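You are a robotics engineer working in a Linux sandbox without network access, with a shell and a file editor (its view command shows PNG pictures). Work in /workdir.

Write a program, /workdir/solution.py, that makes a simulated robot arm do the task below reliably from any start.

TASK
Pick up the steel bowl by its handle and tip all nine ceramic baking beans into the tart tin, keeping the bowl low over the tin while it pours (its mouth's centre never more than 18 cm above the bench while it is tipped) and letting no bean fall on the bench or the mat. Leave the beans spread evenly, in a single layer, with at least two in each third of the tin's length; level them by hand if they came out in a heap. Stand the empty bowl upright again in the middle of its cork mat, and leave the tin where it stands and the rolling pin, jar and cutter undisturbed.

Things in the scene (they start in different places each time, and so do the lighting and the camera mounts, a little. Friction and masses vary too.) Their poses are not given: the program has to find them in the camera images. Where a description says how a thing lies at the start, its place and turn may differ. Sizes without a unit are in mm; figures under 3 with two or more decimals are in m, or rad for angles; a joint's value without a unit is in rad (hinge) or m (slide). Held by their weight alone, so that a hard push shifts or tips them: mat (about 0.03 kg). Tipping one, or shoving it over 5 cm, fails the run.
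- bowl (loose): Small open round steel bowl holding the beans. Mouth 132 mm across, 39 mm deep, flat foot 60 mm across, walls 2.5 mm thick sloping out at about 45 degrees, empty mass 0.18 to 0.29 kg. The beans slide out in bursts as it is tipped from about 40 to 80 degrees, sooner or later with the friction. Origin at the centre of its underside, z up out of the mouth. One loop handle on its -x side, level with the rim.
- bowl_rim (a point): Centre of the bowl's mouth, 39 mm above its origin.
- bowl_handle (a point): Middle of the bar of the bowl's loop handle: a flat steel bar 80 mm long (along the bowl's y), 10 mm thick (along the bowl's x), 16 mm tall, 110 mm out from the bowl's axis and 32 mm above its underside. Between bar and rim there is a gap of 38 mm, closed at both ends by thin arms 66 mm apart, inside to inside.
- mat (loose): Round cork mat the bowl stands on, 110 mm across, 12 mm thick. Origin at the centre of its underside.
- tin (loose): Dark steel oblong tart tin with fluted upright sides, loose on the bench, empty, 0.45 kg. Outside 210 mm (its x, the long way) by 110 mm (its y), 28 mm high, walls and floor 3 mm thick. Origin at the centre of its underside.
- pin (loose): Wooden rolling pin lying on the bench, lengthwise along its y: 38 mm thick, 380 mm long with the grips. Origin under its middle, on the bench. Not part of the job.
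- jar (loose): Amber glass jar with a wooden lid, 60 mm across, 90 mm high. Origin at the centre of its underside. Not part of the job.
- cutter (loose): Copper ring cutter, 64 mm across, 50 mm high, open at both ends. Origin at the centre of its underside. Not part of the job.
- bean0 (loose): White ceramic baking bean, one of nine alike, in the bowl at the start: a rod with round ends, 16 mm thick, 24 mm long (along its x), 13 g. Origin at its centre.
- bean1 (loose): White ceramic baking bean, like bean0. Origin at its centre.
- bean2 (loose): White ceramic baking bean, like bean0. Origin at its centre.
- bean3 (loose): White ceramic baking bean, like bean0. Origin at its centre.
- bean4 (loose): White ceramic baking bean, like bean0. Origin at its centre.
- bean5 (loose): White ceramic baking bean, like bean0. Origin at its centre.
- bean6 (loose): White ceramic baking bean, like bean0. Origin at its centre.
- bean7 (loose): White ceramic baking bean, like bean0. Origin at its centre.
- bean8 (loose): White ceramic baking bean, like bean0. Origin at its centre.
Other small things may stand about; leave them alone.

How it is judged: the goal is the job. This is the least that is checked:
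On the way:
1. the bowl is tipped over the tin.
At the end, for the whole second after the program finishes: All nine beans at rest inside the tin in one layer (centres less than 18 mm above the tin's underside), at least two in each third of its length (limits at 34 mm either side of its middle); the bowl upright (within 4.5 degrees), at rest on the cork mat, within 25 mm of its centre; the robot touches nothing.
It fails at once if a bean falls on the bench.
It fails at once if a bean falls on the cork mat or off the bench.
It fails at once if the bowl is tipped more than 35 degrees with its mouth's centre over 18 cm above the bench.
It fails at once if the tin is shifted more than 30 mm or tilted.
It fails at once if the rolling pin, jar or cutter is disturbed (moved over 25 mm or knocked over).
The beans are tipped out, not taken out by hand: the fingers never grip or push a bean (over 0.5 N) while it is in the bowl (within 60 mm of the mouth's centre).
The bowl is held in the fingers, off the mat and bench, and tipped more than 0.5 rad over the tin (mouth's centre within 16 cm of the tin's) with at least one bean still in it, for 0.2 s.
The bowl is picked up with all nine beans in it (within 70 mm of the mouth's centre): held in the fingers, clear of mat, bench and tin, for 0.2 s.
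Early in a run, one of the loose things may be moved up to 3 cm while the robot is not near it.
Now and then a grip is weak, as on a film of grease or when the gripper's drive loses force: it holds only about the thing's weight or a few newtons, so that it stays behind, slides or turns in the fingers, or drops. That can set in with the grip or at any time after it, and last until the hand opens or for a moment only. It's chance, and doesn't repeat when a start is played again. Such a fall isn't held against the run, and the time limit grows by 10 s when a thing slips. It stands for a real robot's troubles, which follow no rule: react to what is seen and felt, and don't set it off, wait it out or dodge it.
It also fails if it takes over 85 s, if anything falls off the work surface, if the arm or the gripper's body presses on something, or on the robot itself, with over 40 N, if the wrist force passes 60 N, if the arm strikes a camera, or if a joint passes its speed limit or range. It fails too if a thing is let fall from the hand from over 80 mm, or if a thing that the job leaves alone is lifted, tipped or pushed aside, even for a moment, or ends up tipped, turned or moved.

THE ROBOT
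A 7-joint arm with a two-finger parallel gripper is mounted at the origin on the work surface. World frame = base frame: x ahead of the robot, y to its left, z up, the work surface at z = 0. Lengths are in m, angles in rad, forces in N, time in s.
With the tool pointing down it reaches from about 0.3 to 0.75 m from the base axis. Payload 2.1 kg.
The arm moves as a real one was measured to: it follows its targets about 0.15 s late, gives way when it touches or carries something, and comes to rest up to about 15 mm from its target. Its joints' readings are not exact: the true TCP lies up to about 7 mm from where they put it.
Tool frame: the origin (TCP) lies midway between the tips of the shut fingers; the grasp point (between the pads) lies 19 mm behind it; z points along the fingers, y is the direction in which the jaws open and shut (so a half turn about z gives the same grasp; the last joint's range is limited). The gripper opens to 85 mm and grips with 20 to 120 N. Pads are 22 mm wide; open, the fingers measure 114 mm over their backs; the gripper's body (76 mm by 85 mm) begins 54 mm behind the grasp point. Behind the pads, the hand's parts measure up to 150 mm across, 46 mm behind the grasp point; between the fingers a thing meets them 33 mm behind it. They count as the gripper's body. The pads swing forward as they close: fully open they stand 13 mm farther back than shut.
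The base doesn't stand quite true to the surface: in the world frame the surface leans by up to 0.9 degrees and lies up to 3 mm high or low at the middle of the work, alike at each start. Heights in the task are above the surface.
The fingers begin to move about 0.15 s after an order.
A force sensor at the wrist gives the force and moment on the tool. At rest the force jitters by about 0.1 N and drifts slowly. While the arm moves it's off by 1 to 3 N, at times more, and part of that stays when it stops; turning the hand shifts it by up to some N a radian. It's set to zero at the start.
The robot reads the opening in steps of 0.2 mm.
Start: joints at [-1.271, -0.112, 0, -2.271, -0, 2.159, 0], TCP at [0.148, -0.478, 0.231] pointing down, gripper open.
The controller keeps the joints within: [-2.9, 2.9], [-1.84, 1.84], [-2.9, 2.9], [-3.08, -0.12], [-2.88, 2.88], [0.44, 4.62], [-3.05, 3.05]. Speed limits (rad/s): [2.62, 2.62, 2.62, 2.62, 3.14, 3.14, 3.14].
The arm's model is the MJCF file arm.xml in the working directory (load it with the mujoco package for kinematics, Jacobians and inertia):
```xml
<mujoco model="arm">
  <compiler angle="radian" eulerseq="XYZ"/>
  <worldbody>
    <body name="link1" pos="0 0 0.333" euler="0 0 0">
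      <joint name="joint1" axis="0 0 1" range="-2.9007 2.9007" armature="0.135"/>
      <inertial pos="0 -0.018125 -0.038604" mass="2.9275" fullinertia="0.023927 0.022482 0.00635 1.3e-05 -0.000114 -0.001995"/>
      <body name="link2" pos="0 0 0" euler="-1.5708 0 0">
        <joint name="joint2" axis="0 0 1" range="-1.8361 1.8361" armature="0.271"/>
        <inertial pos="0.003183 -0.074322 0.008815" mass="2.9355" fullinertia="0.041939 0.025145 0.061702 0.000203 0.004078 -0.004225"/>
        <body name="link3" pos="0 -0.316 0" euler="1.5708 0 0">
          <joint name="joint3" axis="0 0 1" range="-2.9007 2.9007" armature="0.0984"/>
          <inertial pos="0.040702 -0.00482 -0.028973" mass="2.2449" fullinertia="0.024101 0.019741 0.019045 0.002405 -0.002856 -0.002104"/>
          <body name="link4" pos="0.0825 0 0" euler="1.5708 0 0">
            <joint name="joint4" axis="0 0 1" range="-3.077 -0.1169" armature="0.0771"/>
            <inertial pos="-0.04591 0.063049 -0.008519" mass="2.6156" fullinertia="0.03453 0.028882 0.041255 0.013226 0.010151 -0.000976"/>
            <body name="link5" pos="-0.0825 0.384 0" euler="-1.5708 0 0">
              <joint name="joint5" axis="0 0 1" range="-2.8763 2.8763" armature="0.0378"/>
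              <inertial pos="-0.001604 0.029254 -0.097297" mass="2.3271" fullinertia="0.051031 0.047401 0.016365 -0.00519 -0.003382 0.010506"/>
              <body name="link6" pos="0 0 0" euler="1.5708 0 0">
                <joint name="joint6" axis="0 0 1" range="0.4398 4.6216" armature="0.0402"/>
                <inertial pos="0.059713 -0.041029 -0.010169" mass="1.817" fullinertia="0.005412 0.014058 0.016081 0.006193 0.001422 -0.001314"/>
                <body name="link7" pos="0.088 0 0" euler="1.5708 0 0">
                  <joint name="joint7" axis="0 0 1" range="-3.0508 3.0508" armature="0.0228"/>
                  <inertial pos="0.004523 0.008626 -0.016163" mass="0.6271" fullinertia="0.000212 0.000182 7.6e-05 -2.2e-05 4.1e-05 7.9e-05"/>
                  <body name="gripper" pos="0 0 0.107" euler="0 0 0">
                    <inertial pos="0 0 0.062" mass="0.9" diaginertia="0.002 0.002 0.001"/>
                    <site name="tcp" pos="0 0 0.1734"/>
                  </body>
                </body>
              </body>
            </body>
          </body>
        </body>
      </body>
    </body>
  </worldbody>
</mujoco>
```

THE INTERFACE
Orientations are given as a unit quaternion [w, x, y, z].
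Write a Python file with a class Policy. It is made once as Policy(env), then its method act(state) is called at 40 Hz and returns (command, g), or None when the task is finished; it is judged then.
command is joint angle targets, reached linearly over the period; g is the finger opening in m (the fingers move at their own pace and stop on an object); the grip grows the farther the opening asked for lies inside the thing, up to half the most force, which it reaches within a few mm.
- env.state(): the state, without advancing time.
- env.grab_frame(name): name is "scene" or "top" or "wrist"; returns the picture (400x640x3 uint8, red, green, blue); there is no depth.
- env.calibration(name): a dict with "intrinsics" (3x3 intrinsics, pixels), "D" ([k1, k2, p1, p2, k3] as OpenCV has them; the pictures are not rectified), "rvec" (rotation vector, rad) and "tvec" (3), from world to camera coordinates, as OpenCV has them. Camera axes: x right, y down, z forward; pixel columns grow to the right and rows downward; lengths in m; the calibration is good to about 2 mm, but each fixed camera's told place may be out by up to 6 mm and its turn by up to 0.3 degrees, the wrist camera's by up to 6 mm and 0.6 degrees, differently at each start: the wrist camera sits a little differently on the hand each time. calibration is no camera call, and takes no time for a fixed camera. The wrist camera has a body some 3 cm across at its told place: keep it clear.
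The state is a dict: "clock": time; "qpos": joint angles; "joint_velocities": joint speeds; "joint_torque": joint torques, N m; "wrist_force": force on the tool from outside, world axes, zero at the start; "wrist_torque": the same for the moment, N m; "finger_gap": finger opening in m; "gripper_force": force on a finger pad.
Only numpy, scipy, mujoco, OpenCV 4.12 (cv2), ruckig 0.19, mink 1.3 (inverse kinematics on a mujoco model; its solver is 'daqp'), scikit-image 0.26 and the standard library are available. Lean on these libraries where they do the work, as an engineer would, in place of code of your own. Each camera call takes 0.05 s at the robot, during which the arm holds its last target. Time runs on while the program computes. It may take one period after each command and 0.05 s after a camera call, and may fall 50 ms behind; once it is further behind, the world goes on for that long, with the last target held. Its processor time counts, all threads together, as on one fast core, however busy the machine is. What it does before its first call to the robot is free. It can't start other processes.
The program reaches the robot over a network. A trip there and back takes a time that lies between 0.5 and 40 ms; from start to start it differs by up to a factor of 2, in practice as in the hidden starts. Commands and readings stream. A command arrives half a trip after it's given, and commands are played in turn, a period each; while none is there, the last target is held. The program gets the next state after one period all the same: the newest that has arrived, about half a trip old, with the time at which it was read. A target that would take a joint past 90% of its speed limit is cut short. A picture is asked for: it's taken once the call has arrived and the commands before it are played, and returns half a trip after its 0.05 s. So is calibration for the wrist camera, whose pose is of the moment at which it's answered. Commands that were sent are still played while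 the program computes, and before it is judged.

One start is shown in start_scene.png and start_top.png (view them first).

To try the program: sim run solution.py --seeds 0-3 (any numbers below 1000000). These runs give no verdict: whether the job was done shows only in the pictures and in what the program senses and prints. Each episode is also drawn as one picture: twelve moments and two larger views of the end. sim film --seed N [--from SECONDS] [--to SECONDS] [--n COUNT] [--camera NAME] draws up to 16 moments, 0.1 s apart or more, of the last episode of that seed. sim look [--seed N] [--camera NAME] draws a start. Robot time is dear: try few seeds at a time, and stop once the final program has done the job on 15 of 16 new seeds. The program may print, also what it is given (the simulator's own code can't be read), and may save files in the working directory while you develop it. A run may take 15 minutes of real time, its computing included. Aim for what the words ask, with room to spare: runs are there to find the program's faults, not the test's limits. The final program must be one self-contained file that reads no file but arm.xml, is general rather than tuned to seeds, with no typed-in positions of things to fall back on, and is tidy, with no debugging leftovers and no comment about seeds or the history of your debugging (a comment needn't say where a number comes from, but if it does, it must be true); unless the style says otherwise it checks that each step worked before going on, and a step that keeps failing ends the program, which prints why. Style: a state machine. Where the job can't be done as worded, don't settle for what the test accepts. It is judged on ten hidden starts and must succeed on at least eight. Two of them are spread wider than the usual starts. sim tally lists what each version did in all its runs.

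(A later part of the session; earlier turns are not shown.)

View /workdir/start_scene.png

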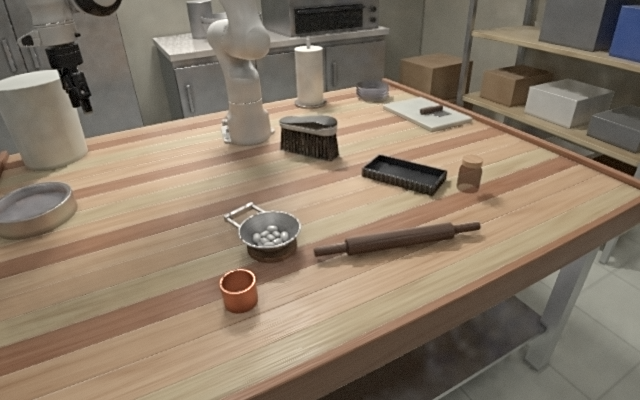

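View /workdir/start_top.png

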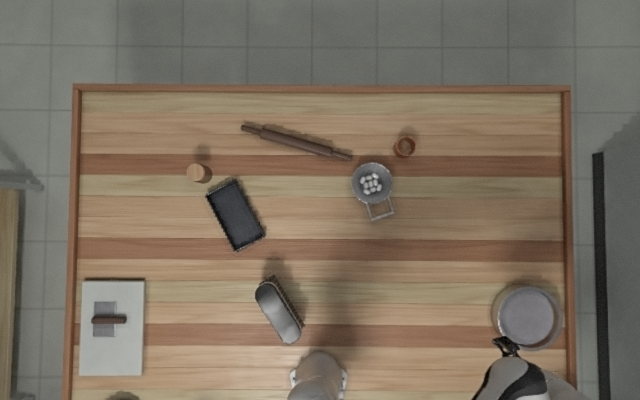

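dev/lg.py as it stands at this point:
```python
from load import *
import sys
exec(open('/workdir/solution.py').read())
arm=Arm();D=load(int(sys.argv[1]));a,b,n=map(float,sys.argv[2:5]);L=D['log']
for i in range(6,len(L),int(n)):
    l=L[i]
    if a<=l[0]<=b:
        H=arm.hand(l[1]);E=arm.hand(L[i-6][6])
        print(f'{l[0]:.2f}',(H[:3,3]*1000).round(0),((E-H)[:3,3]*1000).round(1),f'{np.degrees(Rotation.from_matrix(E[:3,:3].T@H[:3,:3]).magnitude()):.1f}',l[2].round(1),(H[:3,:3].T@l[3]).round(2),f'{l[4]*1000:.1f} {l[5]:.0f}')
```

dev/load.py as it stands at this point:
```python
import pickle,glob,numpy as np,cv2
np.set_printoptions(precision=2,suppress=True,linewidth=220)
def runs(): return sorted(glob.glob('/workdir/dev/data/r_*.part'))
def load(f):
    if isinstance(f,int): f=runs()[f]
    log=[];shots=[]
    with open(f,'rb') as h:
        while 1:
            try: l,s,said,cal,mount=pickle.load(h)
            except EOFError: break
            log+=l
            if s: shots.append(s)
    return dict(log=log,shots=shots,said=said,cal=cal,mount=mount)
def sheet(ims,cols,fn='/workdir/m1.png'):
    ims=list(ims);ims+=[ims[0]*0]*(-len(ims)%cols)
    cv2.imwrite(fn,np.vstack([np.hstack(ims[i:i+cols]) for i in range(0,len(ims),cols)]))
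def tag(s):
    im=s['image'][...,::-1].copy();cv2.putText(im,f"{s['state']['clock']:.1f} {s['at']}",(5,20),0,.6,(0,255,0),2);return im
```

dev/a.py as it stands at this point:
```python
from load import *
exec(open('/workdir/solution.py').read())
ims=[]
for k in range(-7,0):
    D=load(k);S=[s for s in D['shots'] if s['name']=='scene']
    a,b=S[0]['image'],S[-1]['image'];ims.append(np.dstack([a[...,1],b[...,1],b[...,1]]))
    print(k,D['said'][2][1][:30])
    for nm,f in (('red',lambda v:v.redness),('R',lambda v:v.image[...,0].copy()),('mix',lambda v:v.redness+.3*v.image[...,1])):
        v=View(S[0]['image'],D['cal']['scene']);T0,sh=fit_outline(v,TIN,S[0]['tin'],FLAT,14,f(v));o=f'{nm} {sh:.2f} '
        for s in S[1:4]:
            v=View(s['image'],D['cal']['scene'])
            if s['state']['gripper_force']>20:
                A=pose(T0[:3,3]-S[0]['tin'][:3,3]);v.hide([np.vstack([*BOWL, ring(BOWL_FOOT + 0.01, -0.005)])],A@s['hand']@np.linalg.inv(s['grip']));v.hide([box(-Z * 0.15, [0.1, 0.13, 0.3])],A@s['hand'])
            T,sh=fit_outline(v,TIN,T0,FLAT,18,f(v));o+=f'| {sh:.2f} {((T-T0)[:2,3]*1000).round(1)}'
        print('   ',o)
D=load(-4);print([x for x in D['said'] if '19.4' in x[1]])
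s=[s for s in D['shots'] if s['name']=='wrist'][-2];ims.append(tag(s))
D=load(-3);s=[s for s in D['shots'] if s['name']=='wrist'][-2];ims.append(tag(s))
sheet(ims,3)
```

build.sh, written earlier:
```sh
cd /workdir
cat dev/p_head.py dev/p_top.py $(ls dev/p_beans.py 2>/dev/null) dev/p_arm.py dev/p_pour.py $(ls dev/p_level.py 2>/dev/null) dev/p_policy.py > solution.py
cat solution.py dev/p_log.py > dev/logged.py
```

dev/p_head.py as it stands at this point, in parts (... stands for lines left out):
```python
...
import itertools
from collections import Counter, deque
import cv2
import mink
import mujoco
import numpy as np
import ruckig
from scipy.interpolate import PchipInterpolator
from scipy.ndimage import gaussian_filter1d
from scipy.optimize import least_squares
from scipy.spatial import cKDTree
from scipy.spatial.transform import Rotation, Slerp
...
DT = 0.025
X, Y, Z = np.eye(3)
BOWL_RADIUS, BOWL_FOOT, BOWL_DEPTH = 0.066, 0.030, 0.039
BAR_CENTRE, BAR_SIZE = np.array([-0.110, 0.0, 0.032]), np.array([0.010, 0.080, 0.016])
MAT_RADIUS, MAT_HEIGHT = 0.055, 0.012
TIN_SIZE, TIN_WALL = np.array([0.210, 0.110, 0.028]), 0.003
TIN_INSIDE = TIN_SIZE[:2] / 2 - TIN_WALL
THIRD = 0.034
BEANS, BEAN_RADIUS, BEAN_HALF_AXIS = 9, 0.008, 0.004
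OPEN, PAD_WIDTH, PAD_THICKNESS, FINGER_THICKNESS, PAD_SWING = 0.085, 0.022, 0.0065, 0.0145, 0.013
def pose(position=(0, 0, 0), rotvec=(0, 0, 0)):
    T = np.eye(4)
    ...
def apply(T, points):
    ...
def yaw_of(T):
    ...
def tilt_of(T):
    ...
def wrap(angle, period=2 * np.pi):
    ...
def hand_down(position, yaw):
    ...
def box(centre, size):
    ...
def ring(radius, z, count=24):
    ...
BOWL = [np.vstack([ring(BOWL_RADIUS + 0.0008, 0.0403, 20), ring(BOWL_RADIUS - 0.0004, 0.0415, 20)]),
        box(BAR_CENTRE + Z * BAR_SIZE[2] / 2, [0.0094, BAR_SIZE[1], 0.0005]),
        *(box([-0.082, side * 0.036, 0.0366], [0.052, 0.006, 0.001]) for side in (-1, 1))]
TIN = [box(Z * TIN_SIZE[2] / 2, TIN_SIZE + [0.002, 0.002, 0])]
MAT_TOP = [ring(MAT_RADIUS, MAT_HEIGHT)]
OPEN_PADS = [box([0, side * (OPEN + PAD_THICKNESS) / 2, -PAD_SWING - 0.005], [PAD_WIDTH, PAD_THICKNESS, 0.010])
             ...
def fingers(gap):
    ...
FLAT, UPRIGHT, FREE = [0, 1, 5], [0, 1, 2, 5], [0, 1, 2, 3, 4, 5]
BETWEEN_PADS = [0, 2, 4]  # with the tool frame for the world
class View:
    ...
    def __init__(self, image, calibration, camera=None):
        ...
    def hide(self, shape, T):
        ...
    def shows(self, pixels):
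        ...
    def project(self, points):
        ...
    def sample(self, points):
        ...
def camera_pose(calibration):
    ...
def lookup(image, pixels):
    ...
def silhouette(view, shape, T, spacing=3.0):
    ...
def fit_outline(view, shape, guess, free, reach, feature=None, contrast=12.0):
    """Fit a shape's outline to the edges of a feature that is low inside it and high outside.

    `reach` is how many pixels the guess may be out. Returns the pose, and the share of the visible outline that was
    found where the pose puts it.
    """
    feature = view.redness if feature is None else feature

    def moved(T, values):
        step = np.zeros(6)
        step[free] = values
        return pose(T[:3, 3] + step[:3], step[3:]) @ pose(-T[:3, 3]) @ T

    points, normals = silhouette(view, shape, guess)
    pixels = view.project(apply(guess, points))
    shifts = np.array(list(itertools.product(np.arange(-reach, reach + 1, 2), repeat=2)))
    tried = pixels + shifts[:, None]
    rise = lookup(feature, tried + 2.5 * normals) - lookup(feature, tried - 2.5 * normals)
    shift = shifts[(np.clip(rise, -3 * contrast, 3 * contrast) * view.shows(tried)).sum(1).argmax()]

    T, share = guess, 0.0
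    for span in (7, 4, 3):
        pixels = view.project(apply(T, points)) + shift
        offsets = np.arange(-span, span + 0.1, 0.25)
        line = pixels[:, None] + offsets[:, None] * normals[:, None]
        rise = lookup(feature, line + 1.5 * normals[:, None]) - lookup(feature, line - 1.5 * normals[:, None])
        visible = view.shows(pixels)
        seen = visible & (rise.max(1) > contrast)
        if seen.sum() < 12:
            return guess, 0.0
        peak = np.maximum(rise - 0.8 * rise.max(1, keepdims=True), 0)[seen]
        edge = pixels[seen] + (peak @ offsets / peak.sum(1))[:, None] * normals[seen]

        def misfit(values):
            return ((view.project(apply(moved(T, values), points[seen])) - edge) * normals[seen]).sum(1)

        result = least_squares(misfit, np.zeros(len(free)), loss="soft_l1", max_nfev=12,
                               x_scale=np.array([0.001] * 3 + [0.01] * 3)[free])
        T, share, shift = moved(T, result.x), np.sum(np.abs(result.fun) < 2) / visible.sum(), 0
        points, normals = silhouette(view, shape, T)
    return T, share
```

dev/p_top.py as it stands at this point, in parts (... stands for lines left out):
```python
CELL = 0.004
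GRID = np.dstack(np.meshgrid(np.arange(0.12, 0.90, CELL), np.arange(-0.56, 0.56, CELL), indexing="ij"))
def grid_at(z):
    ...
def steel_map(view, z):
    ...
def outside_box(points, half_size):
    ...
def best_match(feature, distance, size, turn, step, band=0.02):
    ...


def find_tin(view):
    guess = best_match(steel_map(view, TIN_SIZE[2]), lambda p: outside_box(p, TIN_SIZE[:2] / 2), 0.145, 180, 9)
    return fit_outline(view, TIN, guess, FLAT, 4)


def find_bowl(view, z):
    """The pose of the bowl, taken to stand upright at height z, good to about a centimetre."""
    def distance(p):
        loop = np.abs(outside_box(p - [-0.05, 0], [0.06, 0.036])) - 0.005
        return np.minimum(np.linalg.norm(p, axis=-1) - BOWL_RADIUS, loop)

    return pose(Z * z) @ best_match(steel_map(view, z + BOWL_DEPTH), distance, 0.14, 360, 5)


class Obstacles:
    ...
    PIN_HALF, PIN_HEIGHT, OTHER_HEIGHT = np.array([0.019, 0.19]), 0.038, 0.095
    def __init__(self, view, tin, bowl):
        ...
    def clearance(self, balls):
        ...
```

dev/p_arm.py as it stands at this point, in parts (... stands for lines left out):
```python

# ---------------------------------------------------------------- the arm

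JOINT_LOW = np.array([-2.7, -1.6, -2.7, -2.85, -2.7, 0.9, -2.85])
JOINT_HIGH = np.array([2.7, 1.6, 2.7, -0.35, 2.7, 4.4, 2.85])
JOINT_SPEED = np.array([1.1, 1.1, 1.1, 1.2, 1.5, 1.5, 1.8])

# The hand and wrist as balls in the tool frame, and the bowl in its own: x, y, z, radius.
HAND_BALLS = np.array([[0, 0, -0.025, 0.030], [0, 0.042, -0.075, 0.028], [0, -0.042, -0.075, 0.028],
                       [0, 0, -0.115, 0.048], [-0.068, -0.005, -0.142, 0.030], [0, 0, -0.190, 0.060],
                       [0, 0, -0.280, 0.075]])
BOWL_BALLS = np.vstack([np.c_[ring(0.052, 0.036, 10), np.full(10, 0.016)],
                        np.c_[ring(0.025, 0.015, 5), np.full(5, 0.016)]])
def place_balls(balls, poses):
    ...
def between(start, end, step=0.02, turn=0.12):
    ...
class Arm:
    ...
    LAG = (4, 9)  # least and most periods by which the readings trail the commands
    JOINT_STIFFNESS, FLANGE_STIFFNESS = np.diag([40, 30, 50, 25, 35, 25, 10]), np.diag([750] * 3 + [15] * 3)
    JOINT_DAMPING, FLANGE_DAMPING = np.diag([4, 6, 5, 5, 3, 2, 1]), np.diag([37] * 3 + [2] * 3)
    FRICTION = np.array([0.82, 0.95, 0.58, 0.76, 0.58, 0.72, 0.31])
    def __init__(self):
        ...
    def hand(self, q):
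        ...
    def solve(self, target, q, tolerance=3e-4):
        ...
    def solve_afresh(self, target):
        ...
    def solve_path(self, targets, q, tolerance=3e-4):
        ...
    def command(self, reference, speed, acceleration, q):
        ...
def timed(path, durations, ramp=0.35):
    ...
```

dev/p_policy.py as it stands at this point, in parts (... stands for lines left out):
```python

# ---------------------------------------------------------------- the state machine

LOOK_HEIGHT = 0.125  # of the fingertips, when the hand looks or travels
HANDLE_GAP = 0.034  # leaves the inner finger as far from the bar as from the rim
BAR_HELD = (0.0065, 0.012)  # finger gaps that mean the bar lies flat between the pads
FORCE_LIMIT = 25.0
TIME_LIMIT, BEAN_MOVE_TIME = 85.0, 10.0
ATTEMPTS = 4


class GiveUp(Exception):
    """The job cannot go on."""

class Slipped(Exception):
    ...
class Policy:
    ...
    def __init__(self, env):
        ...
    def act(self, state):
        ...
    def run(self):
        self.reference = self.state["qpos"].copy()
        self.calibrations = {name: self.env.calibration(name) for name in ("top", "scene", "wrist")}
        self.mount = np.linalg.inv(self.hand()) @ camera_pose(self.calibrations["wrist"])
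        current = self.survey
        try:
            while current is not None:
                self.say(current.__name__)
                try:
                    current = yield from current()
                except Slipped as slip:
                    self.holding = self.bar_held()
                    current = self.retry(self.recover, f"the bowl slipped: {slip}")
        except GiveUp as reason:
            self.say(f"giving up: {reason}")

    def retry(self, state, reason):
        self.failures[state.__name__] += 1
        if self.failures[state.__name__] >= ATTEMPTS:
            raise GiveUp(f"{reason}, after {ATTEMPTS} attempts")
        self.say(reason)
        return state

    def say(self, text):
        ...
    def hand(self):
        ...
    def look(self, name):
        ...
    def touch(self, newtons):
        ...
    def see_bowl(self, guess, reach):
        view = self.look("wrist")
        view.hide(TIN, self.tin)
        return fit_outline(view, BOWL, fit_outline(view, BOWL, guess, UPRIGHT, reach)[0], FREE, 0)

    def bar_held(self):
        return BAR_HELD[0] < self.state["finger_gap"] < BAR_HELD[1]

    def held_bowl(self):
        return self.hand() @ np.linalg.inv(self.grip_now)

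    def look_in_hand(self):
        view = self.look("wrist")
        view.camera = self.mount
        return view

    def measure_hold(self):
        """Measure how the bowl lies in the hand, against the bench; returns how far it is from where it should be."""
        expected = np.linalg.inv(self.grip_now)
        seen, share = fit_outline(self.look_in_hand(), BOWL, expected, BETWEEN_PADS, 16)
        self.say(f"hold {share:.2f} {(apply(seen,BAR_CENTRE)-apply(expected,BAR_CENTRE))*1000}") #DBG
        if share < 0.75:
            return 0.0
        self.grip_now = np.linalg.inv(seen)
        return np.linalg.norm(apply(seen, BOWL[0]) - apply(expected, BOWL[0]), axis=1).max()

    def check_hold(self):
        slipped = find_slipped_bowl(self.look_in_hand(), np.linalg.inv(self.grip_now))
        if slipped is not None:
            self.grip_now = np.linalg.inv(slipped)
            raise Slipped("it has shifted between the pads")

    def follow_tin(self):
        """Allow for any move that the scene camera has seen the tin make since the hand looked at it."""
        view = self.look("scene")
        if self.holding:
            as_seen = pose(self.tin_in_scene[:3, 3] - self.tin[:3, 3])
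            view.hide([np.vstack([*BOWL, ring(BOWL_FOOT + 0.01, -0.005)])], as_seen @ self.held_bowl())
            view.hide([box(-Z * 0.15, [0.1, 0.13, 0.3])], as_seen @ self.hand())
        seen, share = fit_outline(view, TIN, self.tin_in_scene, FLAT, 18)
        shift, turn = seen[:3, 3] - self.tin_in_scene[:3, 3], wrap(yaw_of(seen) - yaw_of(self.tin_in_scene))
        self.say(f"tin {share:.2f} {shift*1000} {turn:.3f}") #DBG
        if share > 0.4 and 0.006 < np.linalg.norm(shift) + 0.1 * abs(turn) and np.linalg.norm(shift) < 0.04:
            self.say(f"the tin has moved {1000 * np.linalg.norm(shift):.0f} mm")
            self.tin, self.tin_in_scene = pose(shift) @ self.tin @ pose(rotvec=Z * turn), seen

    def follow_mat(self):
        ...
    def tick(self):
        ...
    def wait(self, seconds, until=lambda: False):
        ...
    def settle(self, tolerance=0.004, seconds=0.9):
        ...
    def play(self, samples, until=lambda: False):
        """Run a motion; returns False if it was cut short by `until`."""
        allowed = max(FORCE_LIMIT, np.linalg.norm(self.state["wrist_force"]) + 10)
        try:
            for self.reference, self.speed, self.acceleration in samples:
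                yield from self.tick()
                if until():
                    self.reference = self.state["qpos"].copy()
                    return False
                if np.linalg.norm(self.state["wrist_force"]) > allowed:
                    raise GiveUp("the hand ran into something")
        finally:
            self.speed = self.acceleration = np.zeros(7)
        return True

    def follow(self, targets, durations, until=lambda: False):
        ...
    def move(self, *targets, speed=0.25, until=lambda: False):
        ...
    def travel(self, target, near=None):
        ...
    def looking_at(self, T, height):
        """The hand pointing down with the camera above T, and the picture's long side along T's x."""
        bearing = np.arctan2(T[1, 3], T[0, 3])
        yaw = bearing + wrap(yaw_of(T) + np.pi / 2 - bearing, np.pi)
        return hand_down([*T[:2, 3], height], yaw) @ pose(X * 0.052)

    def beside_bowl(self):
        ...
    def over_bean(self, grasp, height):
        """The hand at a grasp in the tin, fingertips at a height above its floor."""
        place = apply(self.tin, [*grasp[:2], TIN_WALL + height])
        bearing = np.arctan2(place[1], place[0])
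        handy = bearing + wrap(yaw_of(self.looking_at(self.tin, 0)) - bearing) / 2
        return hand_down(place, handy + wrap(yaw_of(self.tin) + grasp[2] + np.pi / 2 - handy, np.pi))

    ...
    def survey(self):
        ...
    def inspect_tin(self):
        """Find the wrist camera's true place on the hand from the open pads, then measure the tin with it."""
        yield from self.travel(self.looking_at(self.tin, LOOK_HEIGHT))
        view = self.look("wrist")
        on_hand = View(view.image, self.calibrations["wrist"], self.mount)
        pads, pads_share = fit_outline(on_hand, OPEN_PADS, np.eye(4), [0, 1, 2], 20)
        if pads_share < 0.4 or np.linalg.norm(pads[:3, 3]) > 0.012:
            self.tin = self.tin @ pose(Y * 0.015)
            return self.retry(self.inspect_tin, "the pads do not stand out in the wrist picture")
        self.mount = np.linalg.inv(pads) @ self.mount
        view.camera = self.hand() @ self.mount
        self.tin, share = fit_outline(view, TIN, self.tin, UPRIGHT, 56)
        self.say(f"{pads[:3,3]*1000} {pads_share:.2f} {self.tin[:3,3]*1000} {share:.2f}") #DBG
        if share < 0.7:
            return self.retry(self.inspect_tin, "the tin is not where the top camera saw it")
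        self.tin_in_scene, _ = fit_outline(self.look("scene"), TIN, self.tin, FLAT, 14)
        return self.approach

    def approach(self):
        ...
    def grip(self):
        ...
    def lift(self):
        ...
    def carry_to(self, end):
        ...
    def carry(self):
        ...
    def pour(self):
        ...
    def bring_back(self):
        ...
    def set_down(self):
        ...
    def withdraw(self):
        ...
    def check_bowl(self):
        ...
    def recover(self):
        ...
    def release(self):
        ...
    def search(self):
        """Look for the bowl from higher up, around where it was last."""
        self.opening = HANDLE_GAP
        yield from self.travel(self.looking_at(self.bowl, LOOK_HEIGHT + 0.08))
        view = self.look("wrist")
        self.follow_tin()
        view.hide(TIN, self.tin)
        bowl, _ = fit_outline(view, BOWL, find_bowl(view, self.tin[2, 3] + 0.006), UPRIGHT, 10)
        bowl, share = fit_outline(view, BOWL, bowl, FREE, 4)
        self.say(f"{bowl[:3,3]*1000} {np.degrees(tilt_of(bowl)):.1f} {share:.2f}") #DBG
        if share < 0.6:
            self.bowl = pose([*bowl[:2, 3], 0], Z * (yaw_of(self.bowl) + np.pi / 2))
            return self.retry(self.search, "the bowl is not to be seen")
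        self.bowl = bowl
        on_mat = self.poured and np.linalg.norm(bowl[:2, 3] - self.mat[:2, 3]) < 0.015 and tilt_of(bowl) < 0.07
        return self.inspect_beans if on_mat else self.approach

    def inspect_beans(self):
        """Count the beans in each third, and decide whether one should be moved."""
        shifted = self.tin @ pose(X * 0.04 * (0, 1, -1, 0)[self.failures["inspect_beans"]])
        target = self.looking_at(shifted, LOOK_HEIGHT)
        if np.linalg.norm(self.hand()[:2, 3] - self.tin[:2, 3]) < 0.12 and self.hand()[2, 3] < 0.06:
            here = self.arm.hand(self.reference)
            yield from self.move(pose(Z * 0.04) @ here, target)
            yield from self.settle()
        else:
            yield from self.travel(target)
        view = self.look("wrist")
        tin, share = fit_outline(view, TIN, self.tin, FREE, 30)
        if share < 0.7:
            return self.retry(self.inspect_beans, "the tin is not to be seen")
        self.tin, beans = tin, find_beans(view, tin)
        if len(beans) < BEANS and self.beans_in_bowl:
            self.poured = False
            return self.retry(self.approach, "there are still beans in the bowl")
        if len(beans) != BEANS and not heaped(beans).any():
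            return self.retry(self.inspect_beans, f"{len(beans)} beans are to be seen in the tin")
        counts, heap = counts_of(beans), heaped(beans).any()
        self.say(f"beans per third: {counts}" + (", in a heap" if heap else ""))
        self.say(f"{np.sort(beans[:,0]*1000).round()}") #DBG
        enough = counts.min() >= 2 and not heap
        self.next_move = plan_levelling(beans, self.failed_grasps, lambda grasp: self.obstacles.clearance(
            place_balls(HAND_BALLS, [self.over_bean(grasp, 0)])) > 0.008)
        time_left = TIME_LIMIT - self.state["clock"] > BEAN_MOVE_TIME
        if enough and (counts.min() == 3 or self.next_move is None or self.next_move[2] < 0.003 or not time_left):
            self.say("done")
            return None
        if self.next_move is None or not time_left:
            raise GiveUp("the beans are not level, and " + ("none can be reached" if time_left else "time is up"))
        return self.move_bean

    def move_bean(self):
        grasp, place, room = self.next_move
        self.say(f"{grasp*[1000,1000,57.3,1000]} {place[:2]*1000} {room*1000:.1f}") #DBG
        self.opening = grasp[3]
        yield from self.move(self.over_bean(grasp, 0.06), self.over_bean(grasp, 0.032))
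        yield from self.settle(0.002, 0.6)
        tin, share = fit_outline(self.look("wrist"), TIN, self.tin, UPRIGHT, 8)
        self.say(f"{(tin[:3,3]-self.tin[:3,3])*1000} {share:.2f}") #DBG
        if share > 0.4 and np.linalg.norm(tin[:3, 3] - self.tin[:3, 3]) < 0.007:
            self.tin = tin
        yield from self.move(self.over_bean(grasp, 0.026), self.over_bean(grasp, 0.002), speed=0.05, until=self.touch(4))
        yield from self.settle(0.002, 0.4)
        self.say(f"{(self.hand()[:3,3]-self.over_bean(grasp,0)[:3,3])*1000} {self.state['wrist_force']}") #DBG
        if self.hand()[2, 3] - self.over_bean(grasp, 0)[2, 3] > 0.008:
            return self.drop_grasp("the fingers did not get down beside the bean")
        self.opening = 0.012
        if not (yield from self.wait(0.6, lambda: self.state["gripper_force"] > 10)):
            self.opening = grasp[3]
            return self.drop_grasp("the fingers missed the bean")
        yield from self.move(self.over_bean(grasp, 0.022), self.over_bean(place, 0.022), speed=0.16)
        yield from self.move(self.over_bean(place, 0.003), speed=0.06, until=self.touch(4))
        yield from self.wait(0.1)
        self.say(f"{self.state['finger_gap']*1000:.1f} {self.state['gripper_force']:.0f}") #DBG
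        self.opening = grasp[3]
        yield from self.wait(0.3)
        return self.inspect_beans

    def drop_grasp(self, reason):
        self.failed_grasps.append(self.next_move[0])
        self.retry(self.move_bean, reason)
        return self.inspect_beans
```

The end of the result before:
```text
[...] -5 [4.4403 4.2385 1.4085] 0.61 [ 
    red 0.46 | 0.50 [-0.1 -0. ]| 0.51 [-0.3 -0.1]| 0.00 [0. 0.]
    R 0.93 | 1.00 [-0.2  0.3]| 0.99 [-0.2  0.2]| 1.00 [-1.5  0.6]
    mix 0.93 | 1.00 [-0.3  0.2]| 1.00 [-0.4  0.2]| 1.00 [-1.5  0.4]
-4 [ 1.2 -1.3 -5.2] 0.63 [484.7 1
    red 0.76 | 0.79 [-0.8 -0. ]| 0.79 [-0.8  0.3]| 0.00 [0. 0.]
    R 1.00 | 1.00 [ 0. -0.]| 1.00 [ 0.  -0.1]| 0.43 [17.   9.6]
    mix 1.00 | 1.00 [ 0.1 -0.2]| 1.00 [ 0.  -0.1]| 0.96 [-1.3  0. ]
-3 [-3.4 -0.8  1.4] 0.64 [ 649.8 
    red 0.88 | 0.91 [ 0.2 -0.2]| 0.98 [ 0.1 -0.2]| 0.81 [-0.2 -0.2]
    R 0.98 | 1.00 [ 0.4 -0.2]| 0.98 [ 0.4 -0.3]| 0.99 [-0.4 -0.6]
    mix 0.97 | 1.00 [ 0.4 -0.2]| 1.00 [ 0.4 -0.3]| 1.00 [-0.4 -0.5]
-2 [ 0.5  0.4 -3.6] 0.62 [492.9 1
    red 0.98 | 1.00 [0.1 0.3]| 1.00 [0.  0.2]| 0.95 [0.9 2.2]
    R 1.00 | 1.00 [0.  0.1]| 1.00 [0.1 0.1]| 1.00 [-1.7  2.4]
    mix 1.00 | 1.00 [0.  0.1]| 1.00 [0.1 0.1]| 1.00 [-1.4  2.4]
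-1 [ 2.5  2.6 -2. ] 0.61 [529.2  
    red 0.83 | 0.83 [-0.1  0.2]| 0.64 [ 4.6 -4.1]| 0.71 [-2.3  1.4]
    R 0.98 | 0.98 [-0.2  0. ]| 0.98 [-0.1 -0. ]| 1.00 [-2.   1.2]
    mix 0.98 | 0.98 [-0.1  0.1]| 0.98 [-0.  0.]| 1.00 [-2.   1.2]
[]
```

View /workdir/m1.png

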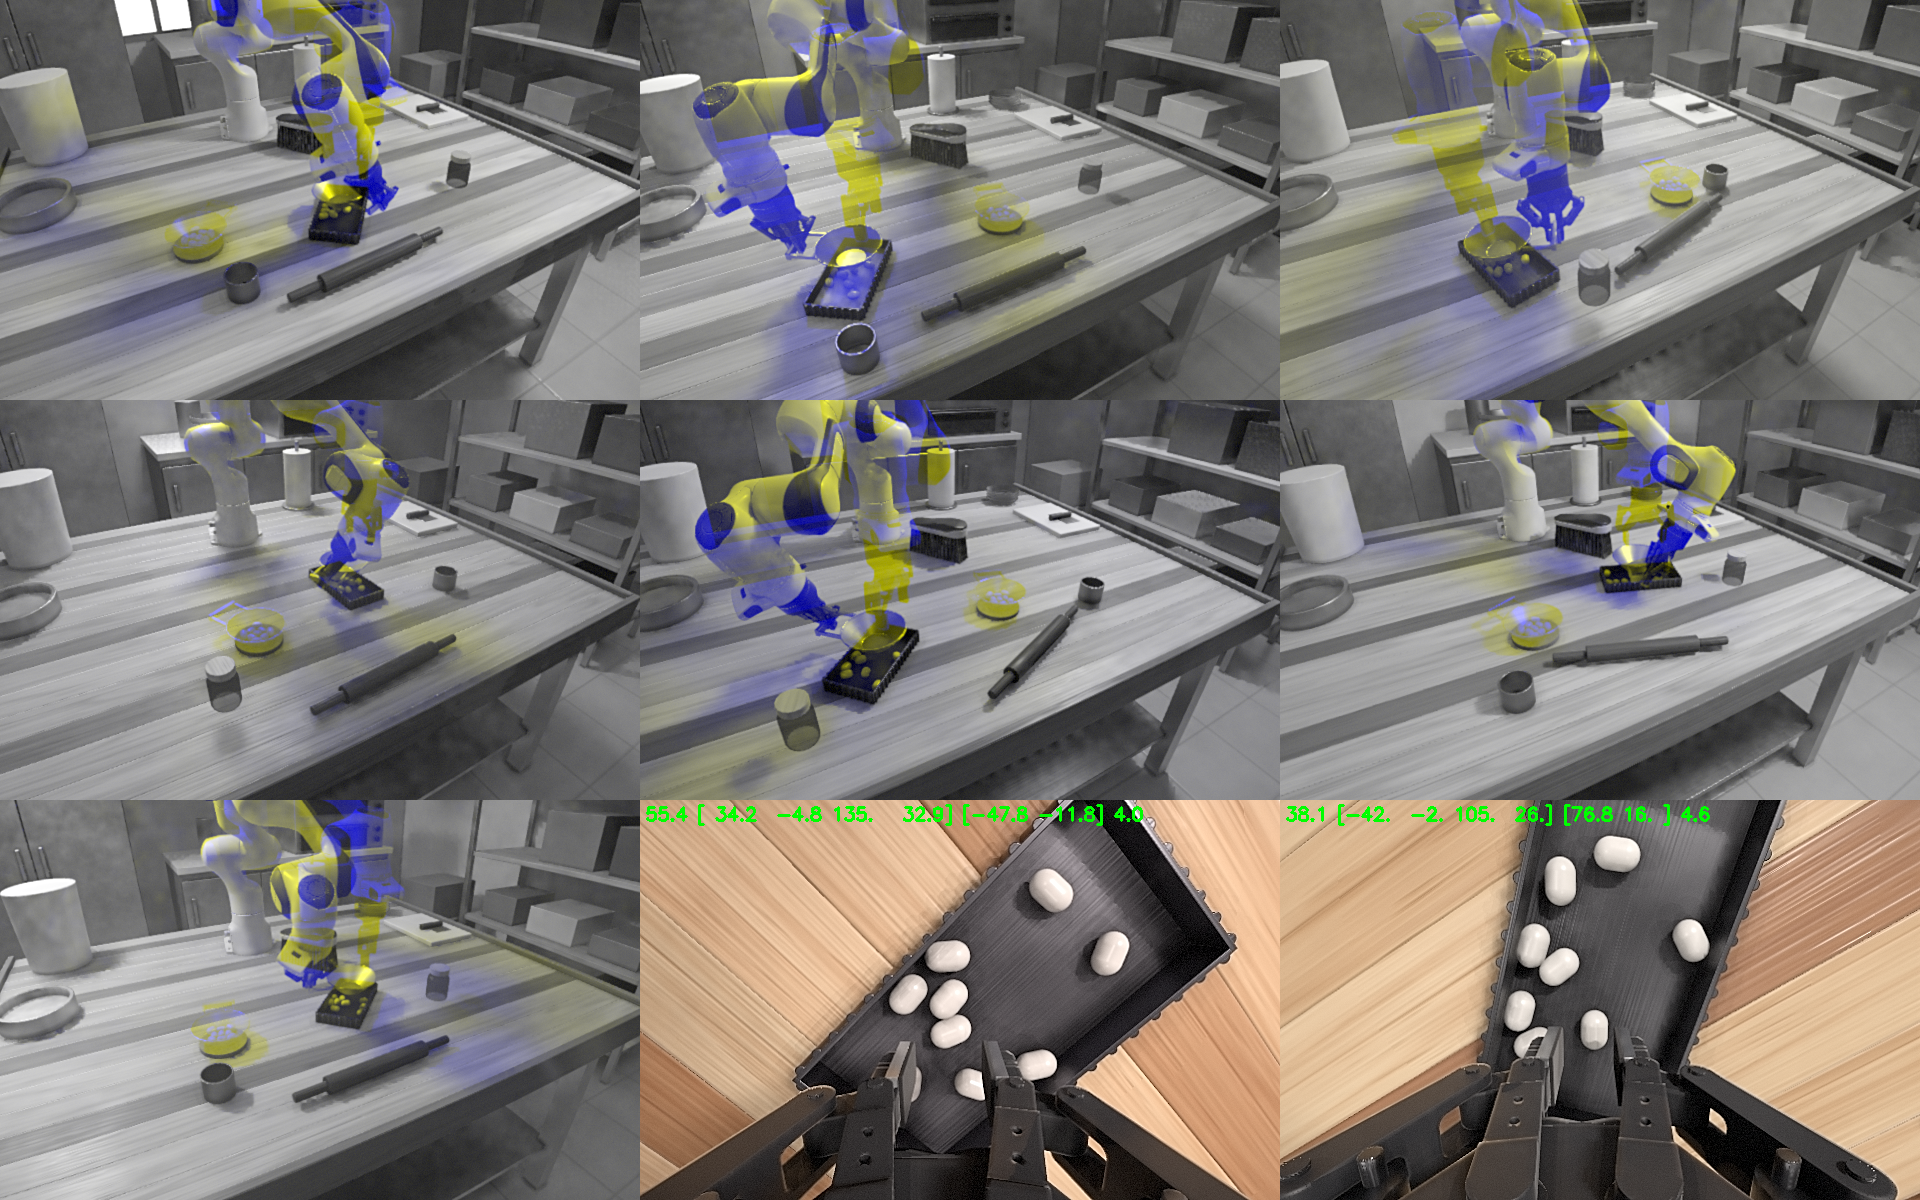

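```bash
cd /workdir; python - <<'E'
s=open('dev/p_head.py').read()
s=s.replace('''        def misfit(values):
            return ((view.project(apply(moved(T, values), points[seen])) - edge) * normals[seen]).sum(1)

        result = least_squares(misfit, np.zeros(len(free)), loss="soft_l1", max_nfev=12,
                               x_scale=np.array([0.001] * 3 + [0.01] * 3)[free])
        T, share, shift = moved(T, result.x), np.sum(np.abs(result.fun) < 2) / visible.sum(), 0
''','''        def misfit(values):
            off = ((view.project(apply(moved(T, values), points[seen])) - edge) * normals[seen]).sum(1)
            return np.r_[off, 0.4 * values / scale]  # what the edges leave open stays as it was

        result = least_squares(misfit, np.zeros(len(free)), loss="soft_l1", max_nfev=12, x_scale=scale)
        T, shift = moved(T, result.x), 0
        share = np.sum(np.abs(result.fun[:-len(free)]) < 2) / visible.sum()
''').replace('''    feature = view.redness if feature is None else feature
''','''    feature = view.redness if feature is None else feature
    scale = np.array([0.001] * 3 + [0.01] * 3)[free]
''')
s=s.replace('''def box(''','''def leaning_out(hand, pivot, beyond):
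    """The hand's pose, leant towards the base about the pivot if that lies beyond a radius, to keep it in reach."""
    radius = np.linalg.norm(pivot[:2])
    lean = max(0.0, radius - beyond) / 0.28
    return pose(pivot + Z * 0.016 * lean, np.cross(pivot, Z) / radius * lean) @ pose(-pivot) @ hand


def box(''')
open('dev/p_head.py','w').write(s)

s=open('dev/p_top.py').read()
s=s.replace('''def find_bowl(''','''def refit_tin(view, guess):
    """The tin from the side, where its walls take on the bench's colour but stay dark."""
    return fit_outline(view, TIN, guess, FLAT, 18, view.redness + 0.3 * view.image[..., 1])


def find_bowl(''')
open('dev/p_top.py','w').write(s)
s=open('dev/p_arm.py').read()
s=s.replace("-2.7, -2.85, -2.7","-2.7, -2.95, -2.7")
open('dev/p_arm.py','w').write(s)

s=open('dev/p_policy.py').read()
s=s.replace("fit_outline(view, TIN, self.tin_in_scene, FLAT, 18)","refit_tin(view, self.tin_in_scene)").replace('fit_outline(self.look("scene"), TIN, self.tin, FLAT, 14)','refit_tin(self.look("scene"), self.tin)')
s=s.replace("if share > 0.4 and 0.006 < np.linalg.norm(shift) + 0.1 * abs(turn) and np.linalg.norm(shift) < 0.04:","if share > 0.8 and 0.007 < np.linalg.norm(shift) + 0.1 * abs(turn) < 0.07:")
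s=s.replace('''    def look_in_hand(self):
        view = self.look("wrist")
        view.camera = self.mount
        return view

''','')
s=s.replace('''        expected = np.linalg.inv(self.grip_now)
        seen, share = fit_outline(self.look_in_hand(),''','''        view, expected = self.look("wrist"), np.linalg.inv(self.grip_now)
        view.hide(TIN, self.tin)
        view.camera = self.mount
        seen, share = fit_outline(view,''')
s=s.replace('''        slipped = find_slipped_bowl(self.look_in_hand(),''','''        view = self.look("wrist")
        view.camera = self.mount
        slipped = find_slipped_bowl(view,''')
s=s.replace("return hand_down([*T[:2, 3], height], yaw) @ pose(X * 0.052)","return leaning_out(hand_down([*T[:2, 3], height], yaw) @ pose(X * 0.052), T[:3, 3], 0.68)")
s=s.replace("        return hand_down(place, handy + wrap(yaw_of(self.tin) + grasp[2] + np.pi / 2 - handy, np.pi))","        yaw = handy + wrap(yaw_of(self.tin) + grasp[2] + np.pi / 2 - handy, np.pi)\n        return leaning_out(hand_down(place, yaw), place, 0.765)")
s=s.replace('''        self.reference = self.state["qpos"].copy()
        if self.state["finger_gap"] > BAR_HELD[0]:
            drop = apply(self.bowl, BAR_CENTRE)[2] - BAR_CENTRE[2] - self.tin[2, 3]
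            yield from self.move(pose(-Z * drop) @ self.hand(), speed=0.05, until=self.touch(5))
''','''        yield from self.wait(0.3)
        if self.state["finger_gap"] > BAR_HELD[0]:
            drop = apply(self.bowl, BAR_CENTRE)[2] - BAR_CENTRE[2] - self.tin[2, 3]
            yield from self.move(pose(-Z * drop) @ self.arm.hand(self.reference), speed=0.05, until=self.touch(5))
''')
s=s.replace("LOOK_HEIGHT + 0.08))","LOOK_HEIGHT + 0.08 + 0.02 * self.failures[\"search\"]))")
s=s.replace("self.bowl = pose([*bowl[:2, 3], 0], Z * (yaw_of(self.bowl) + np.pi / 2))","self.bowl = raised(self.bowl, 0) @ pose(rotvec=Z * np.pi / 2)")
s=s.replace("and tilt_of(bowl) < 0.07","and tilt_of(bowl) < 0.12")
a=s.index('        if len(beans) != BEANS and');b=s.index('    def move_bean')
s=s[:a]+'''        if len(beans) != BEANS and self.failures["inspect_beans"] < 2:
            return self.retry(self.inspect_beans, f"{len(beans)} beans are to be seen in the tin")
        if len(beans) < 6:
            raise GiveUp(f"only {len(beans)} beans are to be seen in the tin")
        return self.decide(beans[:BEANS])

    def decide(self, beans):
        """Two beans in each third are a must; three are worth a move if there is time and room for it."""
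        counts, heap = counts_of(beans), heaped(beans).any()
        self.say(f"beans per third: {counts}" + (", in a heap" if heap else ""))
        self.say(f"{np.sort(beans[:,0]*1000).round()}") #DBG
        self.next_move = plan_levelling(beans, self.failed_grasps, self.can_reach)
        time_left = TIME_LIMIT - self.state["clock"]
        if counts.min() >= 2 and not heap:
            easy = self.next_move is not None and self.next_move[2] > 0.0015 and not self.failed_grasps
            if counts.min() < 3 and easy and time_left > BEAN_MOVE_TIME + 5:
                return self.move_bean
            if len(beans) < BEANS:
                raise GiveUp(f"only {len(beans)} beans are to be seen in the tin")
            self.say("done")
            return None
        if self.next_move is None:
            raise GiveUp("the beans are not level, and none of those to be moved can be reached")
        if time_left + SLIP_ALLOWANCE * (self.failures["recover"] > 0) < BEAN_MOVE_TIME:
            raise GiveUp("the beans are not level, and time is up")
        return self.move_bean

    def can_reach(self, grasp):
        hand = self.over_bean(grasp, 0)
        return (self.obstacles.clearance(place_balls(HAND_BALLS, [hand])) > 0.008
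                and self.arm.solve_afresh(hand) is not None)

'''+s[b:]
s=s.replace("TIME_LIMIT, BEAN_MOVE_TIME = 85.0, 10.0","TIME_LIMIT, SLIP_ALLOWANCE, BEAN_MOVE_TIME = 85.0, 10.0, 8.0")
s=s.replace("[2, 3] > 0.008:\n            return self.drop_grasp","[2, 3] > 0.018:\n            return self.drop_grasp")
s=s.replace('''        self.retry(self.move_bean, reason)
''','''        self.say(reason)
''')
s=s.replace('''        if self.next_move is None:
            raise GiveUp("the beans are not level, and none''','''        if len(self.failed_grasps) > ATTEMPTS:
            raise GiveUp("the beans are not level, and the fingers keep missing them")
        if self.next_move is None:
            raise GiveUp("the beans are not level, and none''')
s=s.replace('(0, 1, -1, 0)[self.failures["inspect_beans"]]','(0, 1, -1, 0)[self.failures["inspect_beans"]]')
open('dev/p_policy.py','w').write(s)
E
cat > dev/p_fault.py <<'E'

_Logged=Policy
class Policy(_Logged):
    _t0=None;_over=False
    def act(s,st):
        r=super().act(st)
        if r is None or s._over: return r
        name,delay,length,gap=FAULT
        ts=[t for t,x in s._said if x==name]
        if ts and st['clock']>ts[0]+delay:
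            if s._t0 is None: s._t0=st['clock'];print('FAULT at',s._t0)
            if r[1]>.02 or st['clock']>s._t0+length: s._over=True;return r
            return r[0],gap
        return r
E
sh dev/build.sh
f(){ cat dev/logged.py dev/p_fault.py > dev/fault$1.py; echo "FAULT=$2" >> dev/fault$1.py; sim run dev/fault$1.py --seeds $1; }
f 9 "('carry',1.0,99,.0098)"; f 11 "('pour',3.5,99,.0098)"
```

```text
seed 9: ran (56.46 s, 1.13 s of it while the program computed)
  peaks (forces smoothed over 0.04 s; joint_speed as a share of its limit): {'wrist_N': 6.49, 'joint_speed': 0.59}
  printed:
    dev/data/r_1799220154.658.pkl
      0.0 s  survey
      0.1 s  inspect_tin
      3.1 s  [ 0.9 -1.9 -2.9] 0.60 [532.  187.6  -1. ] 0.91
      3.3 s  approach
      3.3 s  plan [180.  90.] [ 0.  -0.9 -0.5]
      5.7 s  [ 602.4 -178.     9.7] 1.0 0.98
      7.0 s  [ 603.4 -176.7   11.3] 1.1 0.99
      7.0 s  grip
      9.0 s  lift
     10.3 s  hold 0.96 [-0.4  0.   2. ]
     10.4 s  tin 1.00 [-0.4  0.6  0. ] -0.013
     10.4 s  carry
    FAULT at 11.4583
     12.5 s  tin 0.97 [-1.9  0.7  0. ] -0.033
     12.6 s  mat 0.94 [4.5 2.  0. ]
     13.2 s  pour
     25.5 s  bring_back
     25.6 s  mat 0.94 [0.1 0.1 0. ]
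     27.6 s  hold 0.99 [-0.1  0.   0.4]
     27.6 s  set_down
     30.9 s  check_bowl
     31.0 s  the bowl stands 3 mm off the mat's centre, tilted 1 deg
     31.0 s  inspect_beans
     33.2 s  beans per third: [5 4 0]
     33.2 s  [-92. -78. -71. -51. -41. -29. -12.   0.  18.]
     33.2 s  move_bean
     33.2 s  [-41.  -4. 120.  26.] [64.4 -8. ] 5.0
     35.4 s  [-2.2 -0.3  0.5] 0.58
     36.5 s  [-0.8 -0.3  2.5] [-1.3 -0.3  1.4]
     39.2 s  13.1 55
     39.5 s  inspect_beans
     41.4 s  beans per third: [4 4 1]
     41.4 s  [-91. -79. -70. -50. -29. -12.  -1.  19.  65.]
     41.4 s  move_bean
     41.4 s  [ 3.2  2.8 45.  30. ] [56.2 15.8] 5.0
     42.5 s  [-2.3  1.8  0.5] 0.70
     43.8 s  [-1.5  0.4  3.2] [-0.1  0.2 -0.2]
     46.0 s  13.1 51
     46.2 s  inspect_beans
     47.6 s  beans per third: [4 3 2]
     47.6 s  [-91. -79. -70. -50. -29. -12.  19.  53.  65.]
     47.6 s  move_bean
     47.6 s  [-50. -34.   0.  34.] [ 64.4 -29. ] 5.0
     49.2 s  [-0.9  1.6 -0.2] 0.73
     50.4 s  [-1.2 -0.4  2.8] [-0.  -0.2  0.2]
     53.2 s  19.8 59
     53.5 s  inspect_beans
     55.1 s  beans per third: [3 3 3]
     55.1 s  [-91. -79. -70. -29. -12.  19.  53.  65.  65.]
     55.1 s  done
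seed 9 drawn, picture: /workdir/pics/film_19_9.png
1 run
seed 11: ran (47.43 s, 1.12 s of it while the program computed)
  peaks (forces smoothed over 0.04 s; joint_speed as a share of its limit): {'wrist_N': 8.02, 'joint_speed': 0.59}
  printed:
    dev/data/r_1799220328.615.pkl
      0.0 s  survey
      0.1 s  inspect_tin
      2.0 s  [ 5.9 -1.3  0.9] 0.56 [ 465.5 -284.7    2.7] 0.91
      2.1 s  approach
      2.1 s  plan [ 0. 90.] [ 0.  -0.9 -0.5]
      4.0 s  [632.3 -27.7   8.6] 1.5 0.99
      5.3 s  [632.2 -25.8  10.8] 1.3 0.97
      5.3 s  grip
      7.4 s  lift
      8.8 s  hold 0.92 [-0.9  0.   1.2]
      8.9 s  tin 0.85 [ 7.2 -2.2  0. ] -0.009
      8.9 s  the tin has moved 8 mm
      8.9 s  carry
     11.6 s  tin 1.00 [-9.4  2.6  0. ] 0.007
     11.6 s  the tin has moved 10 mm
     11.7 s  mat 0.96 [-7.7 -0.6  0. ]
     12.4 s  pour
    FAULT at 15.9
     24.8 s  bring_back
     24.9 s  mat 1.00 [0.8 0.  0. ]
     27.5 s  hold 0.92 [-0.1  0.   0. ]
     27.5 s  set_down
     30.9 s  check_bowl
     31.0 s  the bowl stands 2 mm off the mat's centre, tilted 1 deg
     31.0 s  inspect_beans
     32.2 s  beans per third: [1 3 4]
     32.2 s  [-41. -32. -29. -15.  14.  50.  80.  88.  94.]
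     32.2 s  move_bean
     32.2 s  [ 14.  -8. 150.  26.] [-68.5  20. ] 5.0
     33.5 s  [-0.3  2.1  0.7] 0.52
     34.7 s  [-0.4  0.1  2.7] [-1.4  0.5  1.5]
     37.3 s  13.1 55
     37.6 s  inspect_beans
     38.9 s  beans per third: [2 2 4]
     38.9 s  [-68. -41. -32. -29. -15.  50.  80.  88.  94.]
     38.9 s  move_bean
     38.9 s  [ 50.  -17.   45.   33.7] [-64.4  -4. ] 5.0
     40.6 s  [-1.8  3.7 -0.2] 0.64
     41.7 s  [-0.5  0.3  2.9] [-2.2  0.9  5.7]
     44.4 s  19.0 59
     44.7 s  inspect_beans
     46.1 s  beans per third: [3 2 3]
     46.1 s  [-67. -58. -39. -32. -27. -15.  67.  80.  87.]
     46.1 s  done
seed 11 drawn, picture: /workdir/pics/film_20_11.png
1 run
```

```bash
cd /workdir; python dev/lg.py -2 11.2 12.4 6; python dev/lg.py -1 15.6 17 8; cat > dev/a.py <<'E'
from load import *
exec(open('/workdir/solution.py').read())
D=load(-1);S=[s for s in D['shots'] if s['name']=='scene'];ims=[]
for s in S[:4]:
    v=View(s['image'],D['cal']['scene']);T,sh=refit_tin(v,s['tin']);print(T[:3,3]*1000,sh)
    im=cv2.resize(s['image'][...,::-1],None,fx=3,fy=3,interpolation=cv2.INTER_CUBIC)
    for u in v.project(apply(T,silhouette(v,TIN,T)[0])): cv2.circle(im,(u*3+1.5).astype(int).tolist(),1,(0,255,0),-1)
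    ims.append(im[400:850,200:900])
sheet(ims,2)
E
python dev/a.py
```

View /workdir/m1.png

```text
11.33 [500. -50.  65.] [-1.4 -1.8  0.4] 0.3 [ 0.1 -0.5 -3.7] [-0.26  1.05  0.13] 9.0 61
11.48 [515. -20.  66.] [-1.5 -2.4  0.2] 0.7 [ 0.3 -0.7 -2.2] [-0.25  1.05  0.15] 9.0 61
11.63 [528.  10.  66.] [-0.9 -2.5 -0.4] 0.7 [-1.2 -0.2 -4. ] [-0.25  1.03  0.14] 9.0 61
11.78 [540.  38.  66.] [-0.2 -1.2 -0.4] 0.7 [-0.3  1.3 -3.2] [-0.2   1.03  0.14] 9.8 15
11.93 [549.  62.  66.] [ 0.6  0.8 -0.1] 1.0 [-0.3  2.2 -2.9] [-0.12  1.05  0.13] 9.8 15
12.08 [553.  72.  66.] [1.3 3.6 0.2] 1.7 [-0.7  1.5 -3.4] [-0.17  1.04  0.14] 9.8 15
12.23 [553.  73.  66.] [1.5 5.1 0.2] 2.0 [-0.2  0.  -3.3] [-0.31  1.03  0.15] 9.8 15
15.68 [ 458. -401.   67.] [-0.1  0.1  0.8] 0.0 [ 0.3  0.1 -2.8] [-0.31 -0.59 -0.08] 9.0 62
15.88 [ 459. -402.   68.] [-0.3  0.2  0.3] 0.1 [-0.3 -0.4 -2.7] [-0.28 -0.64 -0.08] 9.0 62
16.07 [ 465. -403.   71.] [ 1.1 -1.3 -2.3] 0.2 [-0.1  0.4 -2.2] [-0.22 -0.63 -0.07] 9.0 62
16.27 [ 471. -405.   72.] [ 2.6 -1.9 -2.3] 0.3 [ 0.  -0.  -2.4] [-0.26 -0.66 -0.07] 9.8 15
16.48 [ 478. -409.   71.] [ 2.7 -1.6 -0.3] 0.3 [-0.7 -0.1 -2.7] [-0.23 -0.67 -0.08] 9.8 15
16.68 [ 486. -412.   71.] [ 2.3 -1.1  0.1] 0.3 [-0.5  0.3 -2.2] [-0.23 -0.68 -0.08] 9.8 15
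16.88 [ 493. -415.   72.] [ 2.5 -1.1 -0.3] 0.3 [ 0.1  0.3 -2.4] [-0.24 -0.72 -0.08] 9.8 15
[ 461.07 -280.9     2.65] 0.9861111111111112
[ 468.88 -283.07    2.65] 0.8493150684931506
[ 467.7  -282.94    2.65] 0.8333333333333334
[ 459.97 -280.82    2.65] 0.75
```

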